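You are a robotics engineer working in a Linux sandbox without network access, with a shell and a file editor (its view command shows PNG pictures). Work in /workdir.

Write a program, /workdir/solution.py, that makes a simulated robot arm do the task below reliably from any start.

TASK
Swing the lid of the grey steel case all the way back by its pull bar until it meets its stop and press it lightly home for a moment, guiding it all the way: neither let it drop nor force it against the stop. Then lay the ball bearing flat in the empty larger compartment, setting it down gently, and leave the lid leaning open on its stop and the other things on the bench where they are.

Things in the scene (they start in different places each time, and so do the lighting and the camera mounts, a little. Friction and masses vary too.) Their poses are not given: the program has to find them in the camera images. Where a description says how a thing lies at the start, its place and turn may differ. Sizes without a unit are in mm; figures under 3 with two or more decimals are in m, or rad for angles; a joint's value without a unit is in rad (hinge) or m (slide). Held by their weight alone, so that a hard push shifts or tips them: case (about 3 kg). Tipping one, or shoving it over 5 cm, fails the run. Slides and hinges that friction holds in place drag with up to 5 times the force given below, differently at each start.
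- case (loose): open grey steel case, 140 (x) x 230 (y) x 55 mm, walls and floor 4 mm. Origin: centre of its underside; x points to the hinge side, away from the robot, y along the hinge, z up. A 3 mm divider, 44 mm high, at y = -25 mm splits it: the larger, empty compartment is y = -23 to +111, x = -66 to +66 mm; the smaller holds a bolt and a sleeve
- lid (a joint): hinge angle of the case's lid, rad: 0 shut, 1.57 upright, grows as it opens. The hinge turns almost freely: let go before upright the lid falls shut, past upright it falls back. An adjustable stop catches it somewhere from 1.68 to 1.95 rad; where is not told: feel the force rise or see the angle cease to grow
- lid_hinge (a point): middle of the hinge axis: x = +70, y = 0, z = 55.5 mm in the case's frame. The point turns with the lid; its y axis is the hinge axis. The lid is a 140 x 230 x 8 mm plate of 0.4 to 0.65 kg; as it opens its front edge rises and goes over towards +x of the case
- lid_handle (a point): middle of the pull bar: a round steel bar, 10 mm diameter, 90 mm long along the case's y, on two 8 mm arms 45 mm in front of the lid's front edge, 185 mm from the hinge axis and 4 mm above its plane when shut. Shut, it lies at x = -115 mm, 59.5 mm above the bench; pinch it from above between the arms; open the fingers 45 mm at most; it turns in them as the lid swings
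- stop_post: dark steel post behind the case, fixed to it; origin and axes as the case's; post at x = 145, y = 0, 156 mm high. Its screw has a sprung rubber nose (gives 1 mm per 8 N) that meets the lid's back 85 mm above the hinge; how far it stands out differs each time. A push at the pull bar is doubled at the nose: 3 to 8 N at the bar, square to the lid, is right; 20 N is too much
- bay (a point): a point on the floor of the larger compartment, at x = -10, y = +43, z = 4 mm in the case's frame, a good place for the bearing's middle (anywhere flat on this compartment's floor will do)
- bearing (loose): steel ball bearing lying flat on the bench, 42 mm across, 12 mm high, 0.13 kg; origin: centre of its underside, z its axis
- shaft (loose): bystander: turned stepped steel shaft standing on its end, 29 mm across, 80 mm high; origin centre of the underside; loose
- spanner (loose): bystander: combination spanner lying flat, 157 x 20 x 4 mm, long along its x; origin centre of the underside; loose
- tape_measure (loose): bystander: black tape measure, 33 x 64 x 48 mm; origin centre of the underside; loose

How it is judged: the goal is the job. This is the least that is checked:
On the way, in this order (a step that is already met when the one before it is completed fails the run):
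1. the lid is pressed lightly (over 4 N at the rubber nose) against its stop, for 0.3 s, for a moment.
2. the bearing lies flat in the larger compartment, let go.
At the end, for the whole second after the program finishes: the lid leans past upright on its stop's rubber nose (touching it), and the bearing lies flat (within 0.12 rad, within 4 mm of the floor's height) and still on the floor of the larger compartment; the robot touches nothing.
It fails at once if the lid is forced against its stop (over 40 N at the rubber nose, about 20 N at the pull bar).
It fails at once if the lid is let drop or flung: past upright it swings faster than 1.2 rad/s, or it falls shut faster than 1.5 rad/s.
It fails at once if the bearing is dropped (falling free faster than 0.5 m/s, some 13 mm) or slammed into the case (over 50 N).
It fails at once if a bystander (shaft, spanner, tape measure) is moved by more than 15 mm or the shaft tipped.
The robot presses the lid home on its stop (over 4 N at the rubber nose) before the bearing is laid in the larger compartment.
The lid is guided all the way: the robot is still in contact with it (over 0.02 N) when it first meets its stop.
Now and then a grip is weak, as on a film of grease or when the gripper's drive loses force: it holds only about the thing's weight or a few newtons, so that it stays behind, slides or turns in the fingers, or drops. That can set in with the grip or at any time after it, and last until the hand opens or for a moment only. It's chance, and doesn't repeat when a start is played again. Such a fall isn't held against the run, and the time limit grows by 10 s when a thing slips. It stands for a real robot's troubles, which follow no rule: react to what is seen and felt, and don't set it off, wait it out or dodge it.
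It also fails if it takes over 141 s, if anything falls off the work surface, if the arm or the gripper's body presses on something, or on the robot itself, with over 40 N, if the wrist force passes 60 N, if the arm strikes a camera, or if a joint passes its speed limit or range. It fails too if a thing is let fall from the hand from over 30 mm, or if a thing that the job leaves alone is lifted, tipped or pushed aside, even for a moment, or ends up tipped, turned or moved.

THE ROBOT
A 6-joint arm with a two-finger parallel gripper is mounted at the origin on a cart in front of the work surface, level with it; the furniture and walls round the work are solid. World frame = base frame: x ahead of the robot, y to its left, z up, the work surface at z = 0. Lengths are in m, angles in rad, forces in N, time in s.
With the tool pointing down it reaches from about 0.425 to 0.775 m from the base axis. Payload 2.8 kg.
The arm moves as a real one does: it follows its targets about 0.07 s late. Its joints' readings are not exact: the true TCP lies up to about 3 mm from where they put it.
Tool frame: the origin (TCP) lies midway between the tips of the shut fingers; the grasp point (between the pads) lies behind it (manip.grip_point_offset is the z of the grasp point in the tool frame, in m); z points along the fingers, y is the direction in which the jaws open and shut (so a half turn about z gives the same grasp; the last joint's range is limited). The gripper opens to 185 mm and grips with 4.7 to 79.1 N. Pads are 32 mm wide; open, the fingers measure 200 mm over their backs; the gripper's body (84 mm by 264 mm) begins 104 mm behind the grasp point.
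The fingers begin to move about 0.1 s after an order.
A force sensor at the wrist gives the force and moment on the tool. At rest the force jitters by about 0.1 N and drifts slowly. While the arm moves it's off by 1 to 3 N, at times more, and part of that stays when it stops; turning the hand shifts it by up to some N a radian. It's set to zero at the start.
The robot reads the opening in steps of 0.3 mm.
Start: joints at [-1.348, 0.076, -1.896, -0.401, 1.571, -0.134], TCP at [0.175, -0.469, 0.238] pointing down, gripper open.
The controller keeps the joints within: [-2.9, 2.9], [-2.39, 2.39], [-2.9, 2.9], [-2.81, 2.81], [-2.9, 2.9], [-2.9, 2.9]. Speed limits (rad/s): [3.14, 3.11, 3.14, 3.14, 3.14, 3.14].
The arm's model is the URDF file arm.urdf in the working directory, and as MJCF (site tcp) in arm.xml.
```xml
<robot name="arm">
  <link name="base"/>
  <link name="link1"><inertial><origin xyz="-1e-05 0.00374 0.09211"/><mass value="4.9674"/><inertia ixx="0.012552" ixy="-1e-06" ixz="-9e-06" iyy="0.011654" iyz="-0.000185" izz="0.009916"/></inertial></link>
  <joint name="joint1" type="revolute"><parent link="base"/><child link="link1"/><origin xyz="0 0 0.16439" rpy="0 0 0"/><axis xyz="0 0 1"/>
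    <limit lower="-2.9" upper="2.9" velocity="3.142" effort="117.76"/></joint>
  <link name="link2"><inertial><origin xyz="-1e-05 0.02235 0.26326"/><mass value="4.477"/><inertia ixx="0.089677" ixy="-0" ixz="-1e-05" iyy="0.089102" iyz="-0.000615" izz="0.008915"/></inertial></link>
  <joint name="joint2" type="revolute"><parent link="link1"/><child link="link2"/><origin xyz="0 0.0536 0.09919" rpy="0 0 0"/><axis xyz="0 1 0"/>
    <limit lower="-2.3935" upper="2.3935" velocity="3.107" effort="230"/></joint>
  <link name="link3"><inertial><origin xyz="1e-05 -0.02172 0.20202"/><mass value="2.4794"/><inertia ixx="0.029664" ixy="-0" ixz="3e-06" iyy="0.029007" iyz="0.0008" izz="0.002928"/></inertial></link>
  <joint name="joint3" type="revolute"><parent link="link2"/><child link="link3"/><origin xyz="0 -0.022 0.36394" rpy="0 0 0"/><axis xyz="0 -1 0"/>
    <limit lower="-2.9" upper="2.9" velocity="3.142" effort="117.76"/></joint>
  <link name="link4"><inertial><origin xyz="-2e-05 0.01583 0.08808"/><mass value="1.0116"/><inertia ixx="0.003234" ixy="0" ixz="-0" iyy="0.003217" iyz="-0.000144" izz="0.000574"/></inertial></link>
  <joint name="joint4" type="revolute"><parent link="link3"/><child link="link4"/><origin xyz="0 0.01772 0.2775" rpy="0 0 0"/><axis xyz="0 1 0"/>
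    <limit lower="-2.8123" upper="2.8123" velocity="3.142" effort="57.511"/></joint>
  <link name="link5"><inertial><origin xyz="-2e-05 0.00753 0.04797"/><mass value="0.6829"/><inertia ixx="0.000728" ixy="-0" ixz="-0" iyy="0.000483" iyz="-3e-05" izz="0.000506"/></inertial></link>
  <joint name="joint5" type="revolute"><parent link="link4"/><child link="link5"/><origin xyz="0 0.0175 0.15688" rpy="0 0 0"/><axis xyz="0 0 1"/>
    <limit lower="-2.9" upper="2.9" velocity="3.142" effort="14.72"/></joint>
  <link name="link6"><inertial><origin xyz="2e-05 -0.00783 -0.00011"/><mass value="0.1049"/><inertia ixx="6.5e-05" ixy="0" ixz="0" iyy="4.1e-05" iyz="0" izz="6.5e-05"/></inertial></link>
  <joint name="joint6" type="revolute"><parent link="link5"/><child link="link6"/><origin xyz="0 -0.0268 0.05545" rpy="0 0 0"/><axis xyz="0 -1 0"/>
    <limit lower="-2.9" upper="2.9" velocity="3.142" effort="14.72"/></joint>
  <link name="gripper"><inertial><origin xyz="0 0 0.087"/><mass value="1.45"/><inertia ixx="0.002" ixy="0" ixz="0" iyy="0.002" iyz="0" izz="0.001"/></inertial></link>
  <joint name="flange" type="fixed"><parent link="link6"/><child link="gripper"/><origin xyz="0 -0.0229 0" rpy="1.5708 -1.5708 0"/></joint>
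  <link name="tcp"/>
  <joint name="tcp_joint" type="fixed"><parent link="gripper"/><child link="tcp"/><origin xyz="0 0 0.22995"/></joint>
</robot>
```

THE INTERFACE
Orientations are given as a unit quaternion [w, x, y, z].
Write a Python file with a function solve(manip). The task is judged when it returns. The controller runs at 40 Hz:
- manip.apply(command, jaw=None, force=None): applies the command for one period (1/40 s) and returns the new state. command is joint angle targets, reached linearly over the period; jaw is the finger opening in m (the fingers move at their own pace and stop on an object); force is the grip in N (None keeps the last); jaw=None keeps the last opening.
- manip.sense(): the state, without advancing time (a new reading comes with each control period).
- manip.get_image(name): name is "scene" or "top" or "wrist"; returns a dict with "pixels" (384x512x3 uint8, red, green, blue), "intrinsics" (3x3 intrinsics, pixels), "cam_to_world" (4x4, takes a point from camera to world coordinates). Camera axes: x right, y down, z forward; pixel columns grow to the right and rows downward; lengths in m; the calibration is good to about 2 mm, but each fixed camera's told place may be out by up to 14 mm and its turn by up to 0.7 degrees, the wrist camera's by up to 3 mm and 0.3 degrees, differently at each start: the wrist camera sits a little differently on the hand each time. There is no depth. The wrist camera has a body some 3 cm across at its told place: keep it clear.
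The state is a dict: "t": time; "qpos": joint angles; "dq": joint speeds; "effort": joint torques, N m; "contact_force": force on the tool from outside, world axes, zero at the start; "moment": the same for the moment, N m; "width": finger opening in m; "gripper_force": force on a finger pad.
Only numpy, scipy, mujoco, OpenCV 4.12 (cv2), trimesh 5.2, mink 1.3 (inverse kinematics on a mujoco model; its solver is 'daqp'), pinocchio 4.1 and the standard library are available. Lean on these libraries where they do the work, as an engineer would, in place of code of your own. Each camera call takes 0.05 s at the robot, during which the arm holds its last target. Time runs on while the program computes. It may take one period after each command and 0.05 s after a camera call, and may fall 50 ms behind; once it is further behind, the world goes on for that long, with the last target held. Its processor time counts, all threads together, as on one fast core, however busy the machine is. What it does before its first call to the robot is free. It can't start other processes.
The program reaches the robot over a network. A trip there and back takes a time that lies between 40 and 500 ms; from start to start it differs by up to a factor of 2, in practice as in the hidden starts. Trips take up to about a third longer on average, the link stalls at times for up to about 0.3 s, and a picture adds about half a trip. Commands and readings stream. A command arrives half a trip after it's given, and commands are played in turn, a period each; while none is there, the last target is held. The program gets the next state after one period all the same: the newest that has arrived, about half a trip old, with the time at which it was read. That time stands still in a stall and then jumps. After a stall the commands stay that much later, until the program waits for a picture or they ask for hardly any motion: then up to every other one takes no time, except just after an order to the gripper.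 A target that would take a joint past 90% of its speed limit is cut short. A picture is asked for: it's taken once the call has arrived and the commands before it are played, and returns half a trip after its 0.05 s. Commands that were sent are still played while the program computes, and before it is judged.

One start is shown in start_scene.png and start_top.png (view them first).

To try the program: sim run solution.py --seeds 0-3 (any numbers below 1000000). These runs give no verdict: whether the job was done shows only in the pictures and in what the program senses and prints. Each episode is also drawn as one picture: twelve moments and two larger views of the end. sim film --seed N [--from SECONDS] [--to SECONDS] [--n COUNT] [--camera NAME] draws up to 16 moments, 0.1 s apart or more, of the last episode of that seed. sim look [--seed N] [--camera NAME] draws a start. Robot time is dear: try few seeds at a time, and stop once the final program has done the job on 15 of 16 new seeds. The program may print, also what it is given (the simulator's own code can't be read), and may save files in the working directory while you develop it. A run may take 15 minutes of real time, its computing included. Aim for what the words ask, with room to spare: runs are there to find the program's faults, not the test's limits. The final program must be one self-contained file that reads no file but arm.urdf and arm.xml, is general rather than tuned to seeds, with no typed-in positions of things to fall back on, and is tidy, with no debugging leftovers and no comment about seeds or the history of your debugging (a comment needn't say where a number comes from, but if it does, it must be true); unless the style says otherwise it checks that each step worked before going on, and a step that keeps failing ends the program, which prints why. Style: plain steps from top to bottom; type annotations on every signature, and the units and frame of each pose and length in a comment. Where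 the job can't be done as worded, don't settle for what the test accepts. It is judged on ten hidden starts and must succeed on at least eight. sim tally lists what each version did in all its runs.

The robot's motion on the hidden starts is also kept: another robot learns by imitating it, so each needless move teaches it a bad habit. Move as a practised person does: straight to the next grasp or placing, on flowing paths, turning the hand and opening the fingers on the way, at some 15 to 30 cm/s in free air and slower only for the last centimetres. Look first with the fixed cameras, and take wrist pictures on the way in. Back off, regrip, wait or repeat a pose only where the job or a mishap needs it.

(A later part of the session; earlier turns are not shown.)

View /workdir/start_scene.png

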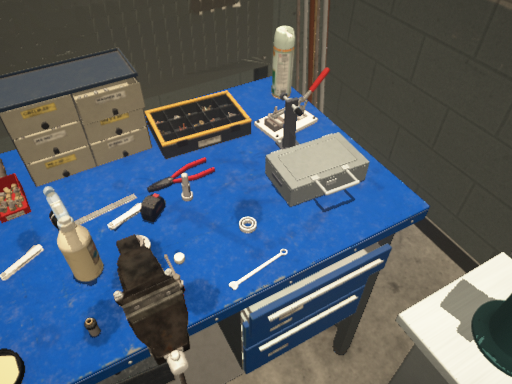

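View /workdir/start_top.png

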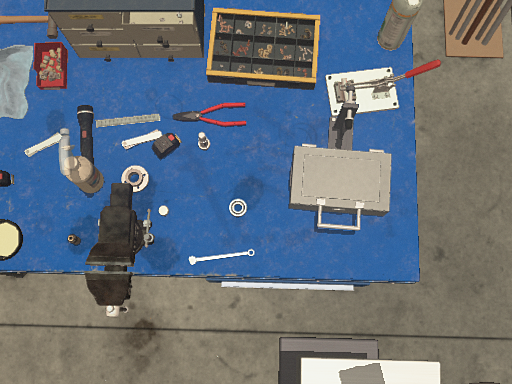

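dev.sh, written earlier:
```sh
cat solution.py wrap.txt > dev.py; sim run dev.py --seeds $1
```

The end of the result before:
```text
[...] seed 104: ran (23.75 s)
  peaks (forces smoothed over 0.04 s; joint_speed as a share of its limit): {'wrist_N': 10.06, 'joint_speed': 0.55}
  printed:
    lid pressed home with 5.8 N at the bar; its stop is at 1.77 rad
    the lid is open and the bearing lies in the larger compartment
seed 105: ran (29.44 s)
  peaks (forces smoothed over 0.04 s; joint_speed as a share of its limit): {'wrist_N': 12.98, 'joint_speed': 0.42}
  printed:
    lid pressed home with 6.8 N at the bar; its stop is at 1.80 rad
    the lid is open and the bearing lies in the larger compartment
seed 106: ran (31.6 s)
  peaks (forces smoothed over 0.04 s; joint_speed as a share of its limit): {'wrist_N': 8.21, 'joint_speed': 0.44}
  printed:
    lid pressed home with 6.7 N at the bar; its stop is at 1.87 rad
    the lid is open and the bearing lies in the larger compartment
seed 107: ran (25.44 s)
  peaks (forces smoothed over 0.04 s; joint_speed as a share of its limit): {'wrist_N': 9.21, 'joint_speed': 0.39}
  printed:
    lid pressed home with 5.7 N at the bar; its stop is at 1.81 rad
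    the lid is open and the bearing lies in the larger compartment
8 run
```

```bash
cd /workdir; sim run solution.py --seeds 108-115 | grep -v drawn; python -c "
import cv2,numpy as np,glob
for k,R in enumerate([range(100,108),range(108,116)]):
    T=[]
    for s in R:
        I=cv2.imread(glob.glob(f'pics/film_*_{s}.png')[0]);a=cv2.resize(I[0:225,0:300][20:170,40:290],(500,300));b=cv2.resize(I[450:675,900:1200][20:170,40:290],(500,300));c=cv2.resize(I[675:,:600],(400,300));d=cv2.resize(I[675:,600:],(400,300))
        t=np.hstack([a,b,c,d]);cv2.putText(t,str(s),(5,25),0,.8,(0,255,255),2);T.append(t)
    cv2.imwrite(f'e{k}.png',cv2.resize(np.vstack(T),None,fx=.8,fy=.8,interpolation=cv2.INTER_AREA))"
```

View /workdir/e0.png

View /workdir/e1.png

```text
seed 108: ran (32.2 s)
  peaks (forces smoothed over 0.04 s; joint_speed as a share of its limit): {'wrist_N': 9.5, 'joint_speed': 0.44}
  printed:
    lid pressed home with 6.5 N at the bar; its stop is at 1.90 rad
    the bearing is not in the fingers: looking for it
    the lid is open and the bearing lies in the larger compartment
seed 109: ran (25.82 s)
  peaks (forces smoothed over 0.04 s; joint_speed as a share of its limit): {'wrist_N': 8.99, 'joint_speed': 0.52}
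  printed:
    lid pressed home with 6.8 N at the bar; its stop is at 1.83 rad
    the lid is open and the bearing lies in the larger compartment
seed 110: ran (18.49 s)
  peaks (forces smoothed over 0.04 s; joint_speed as a share of its limit): {'wrist_N': 14.93, 'joint_speed': 0.41}
  printed:
    lid pressed home with 6.5 N at the bar; its stop is at 1.81 rad
    Stopped: the bearing lies too close to the case to be gripped.
seed 111: ran (26.2 s)
  peaks (forces smoothed over 0.04 s; joint_speed as a share of its limit): {'wrist_N': 13.08, 'joint_speed': 0.42}
  printed:
    lid pressed home with 5.2 N at the bar; its stop is at 1.87 rad
    the lid is open and the bearing lies in the larger compartment
seed 112: ran (24.05 s)
  peaks (forces smoothed over 0.04 s; joint_speed as a share of its limit): {'wrist_N': 8.75, 'joint_speed': 0.4}
  printed:
    lid pressed home with 5.1 N at the bar; its stop is at 1.72 rad
    the lid is open and the bearing lies in the larger compartment
seed 113: ran (24.67 s)
  peaks (forces smoothed over 0.04 s; joint_speed as a share of its limit): {'wrist_N': 12.06, 'joint_speed': 0.45}
  printed:
    lid pressed home with 6.5 N at the bar; its stop is at 1.80 rad
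    the lid is open and the bearing lies in the larger compartment
seed 114: ran (28.14 s)
  peaks (forces smoothed over 0.04 s; joint_speed as a share of its limit): {'wrist_N': 9.3, 'joint_speed': 0.39}
  printed:
    lid pressed home with 5.0 N at the bar; its stop is at 1.83 rad
    the lid is open and the bearing lies in the larger compartment
seed 115: ran (24.14 s)
  peaks (forces smoothed over 0.04 s; joint_speed as a share of its limit): {'wrist_N': 11.73, 'joint_speed': 0.46}
  printed:
    lid pressed home with 5.1 N at the bar; its stop is at 1.71 rad
    the lid is open and the bearing lies in the larger compartment
8 run
```

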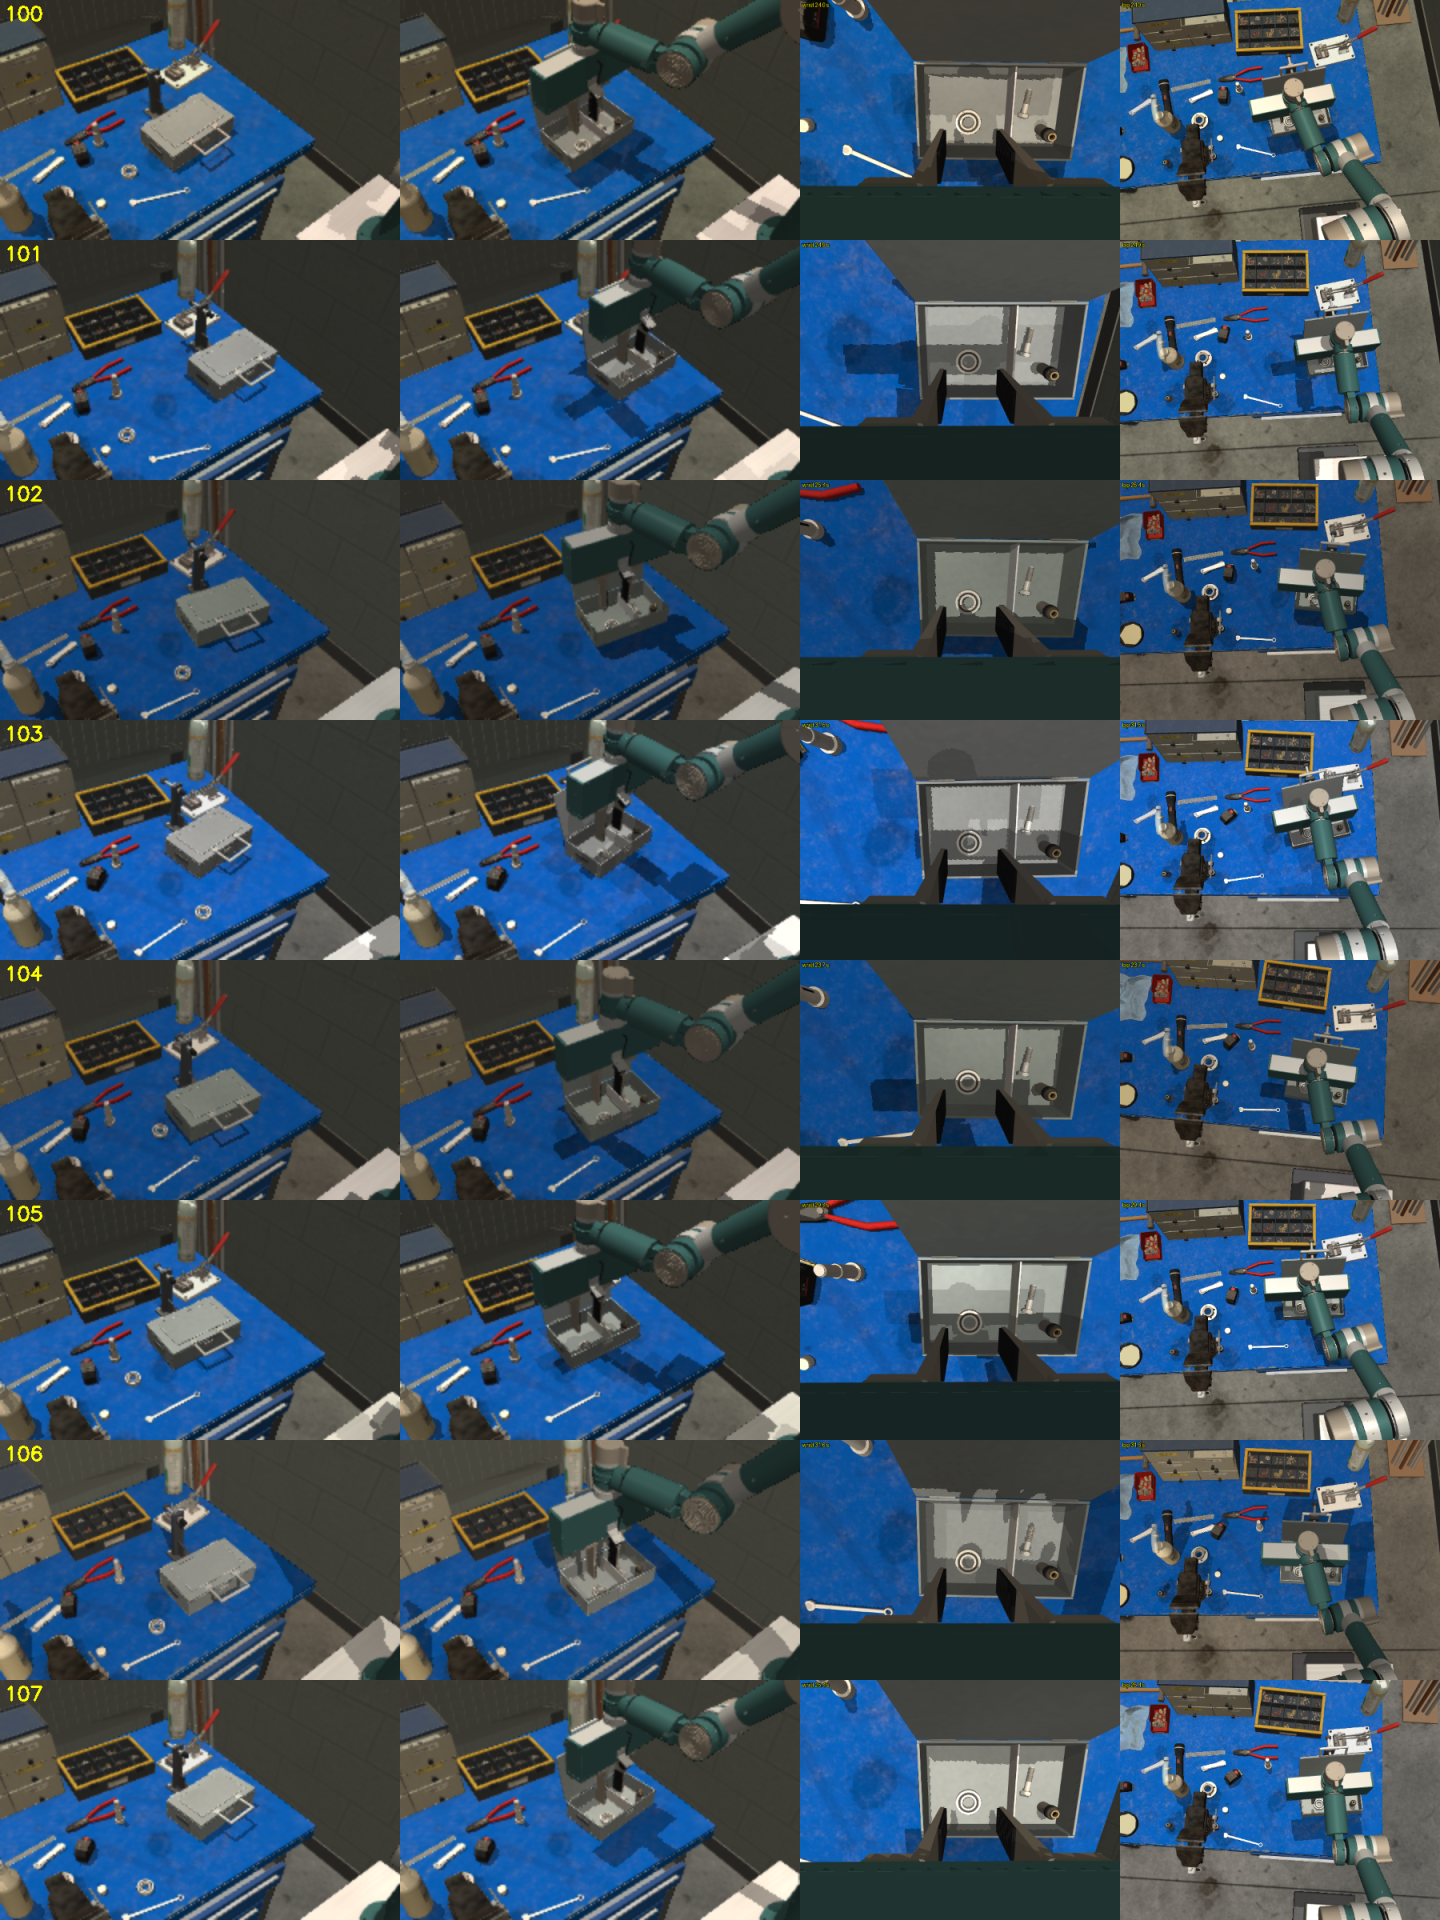

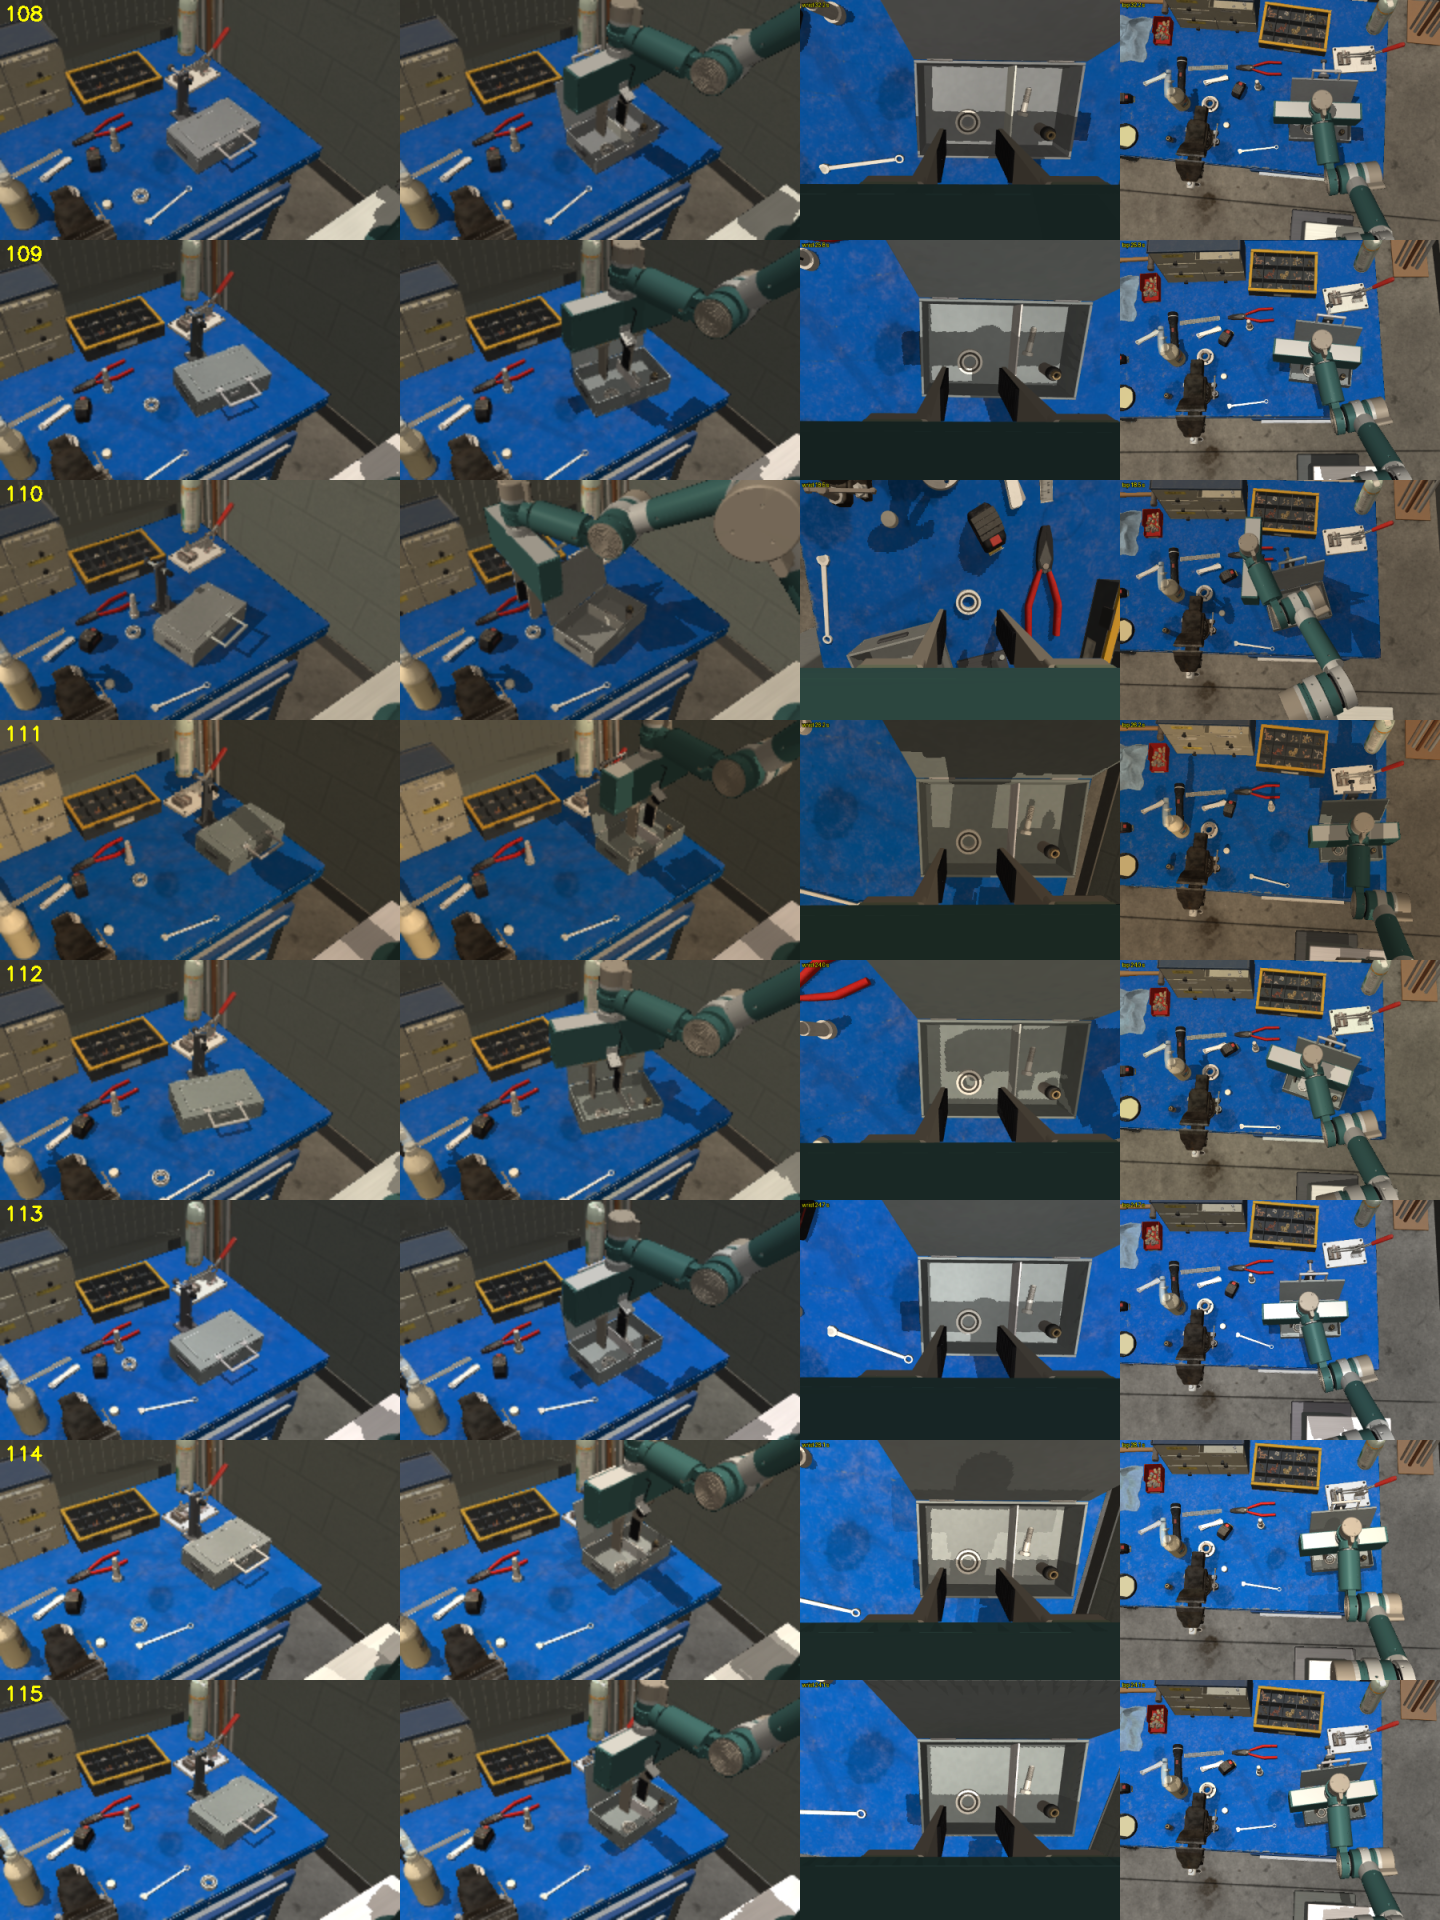

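```bash
cd /workdir; sim film --seed 103 --from 19.5 --to 25 --n 8 --camera wrist; sim film --seed 108 --from 19.5 --to 25 --n 8 --camera wrist; sim look --seed 110 --camera top; python -c "
import cv2,numpy as np,glob,os,pickle,solution as S
F=sorted(glob.glob('pics/part*'),key=os.path.getmtime)[-2:]
cv2.imwrite('m.png',np.vstack([cv2.imread(f) for f in F]))
p=pickle.load(open(glob.glob('data/p0*')[0],'rb'))['top'];p['pixels']=cv2.imread(sorted(glob.glob('pics/look*'),key=os.path.getmtime)[-1])[...,::-1].copy()
c=S.find_case(p,S.SEARCH_MIDDLE,.3,np.arange(-.7,.71,.02),.004);print(c.to_case(S.find_bearing(p,S.SEARCH_MIDDLE,.42,.002)))"
mkdir -p dev; mv core.py probe.py rect.py t*.py ed.py ov.py pv.py plot.py inj* wrap.txt dev.py dev.sh old data e0.png e1.png before.png dev/; sim tally | tail -8; ls
```

View /workdir/m.png

```text
picture: /workdir/pics/part_1_103.png
picture: /workdir/pics/part_2_108.png
picture: /workdir/pics/look_30.png
[0.12933819 0.13307003 0.        ]
version 6, inj11.py: 1 runs, on seeds 11; peak wrist force 11 N, highest fall 67 mm, largest shift of a thing to be left alone 0 mm
version 7, inj15.py: 1 runs, on seeds 15; peak wrist force 14 N, highest fall 63 mm, largest shift of a thing to be left alone 0 mm
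version 8, dev.py: 8 runs, on seeds 20-27; peak wrist force 19 N, highest fall 0 mm, largest shift of a thing to be left alone 0 mm
version 9, dev.py: 4 runs, on seeds 21-23,26; peak wrist force 17 N, highest fall 0 mm, largest shift of a thing to be left alone 0 mm
version 10, dev.py: 4 runs, on seeds 21-23,26; peak wrist force 12 N, highest fall 0 mm, largest shift of a thing to be left alone 0 mm
version 11, inj25.py: 1 runs, on seeds 25; peak wrist force 10 N, highest fall 34 mm, largest shift of a thing to be left alone 0 mm
version 12, inj20.py: 1 runs, on seeds 20; peak wrist force 9 N, highest fall 26 mm, largest shift of a thing to be left alone 0 mm
version 13, solution.py as it stands: 16 runs, on seeds 100-115; peak wrist force 15 N, highest fall 0 mm, largest shift of a thing to be left alone 0 mm
arm.urdf
arm.xml
dev
m.png
pics
solution.py
start_scene.png
start_top.png
```

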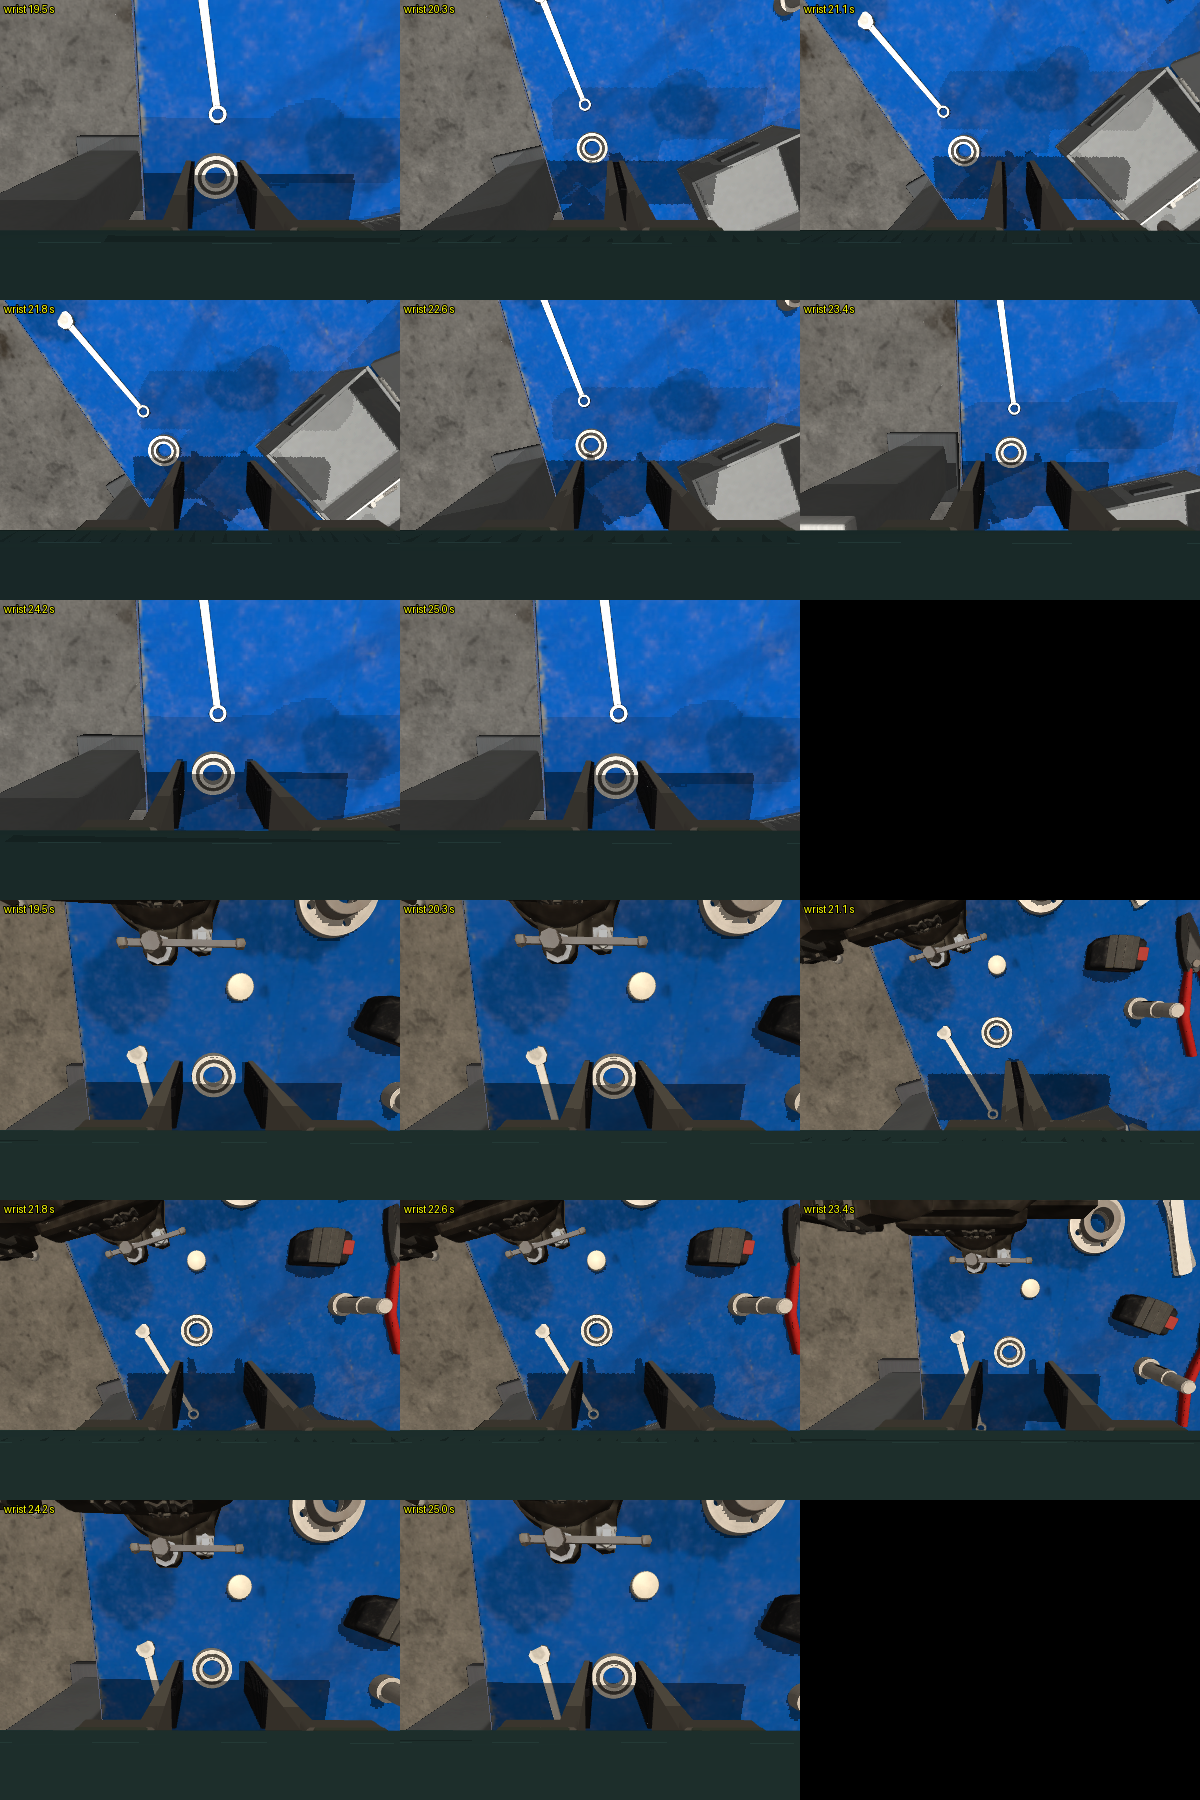

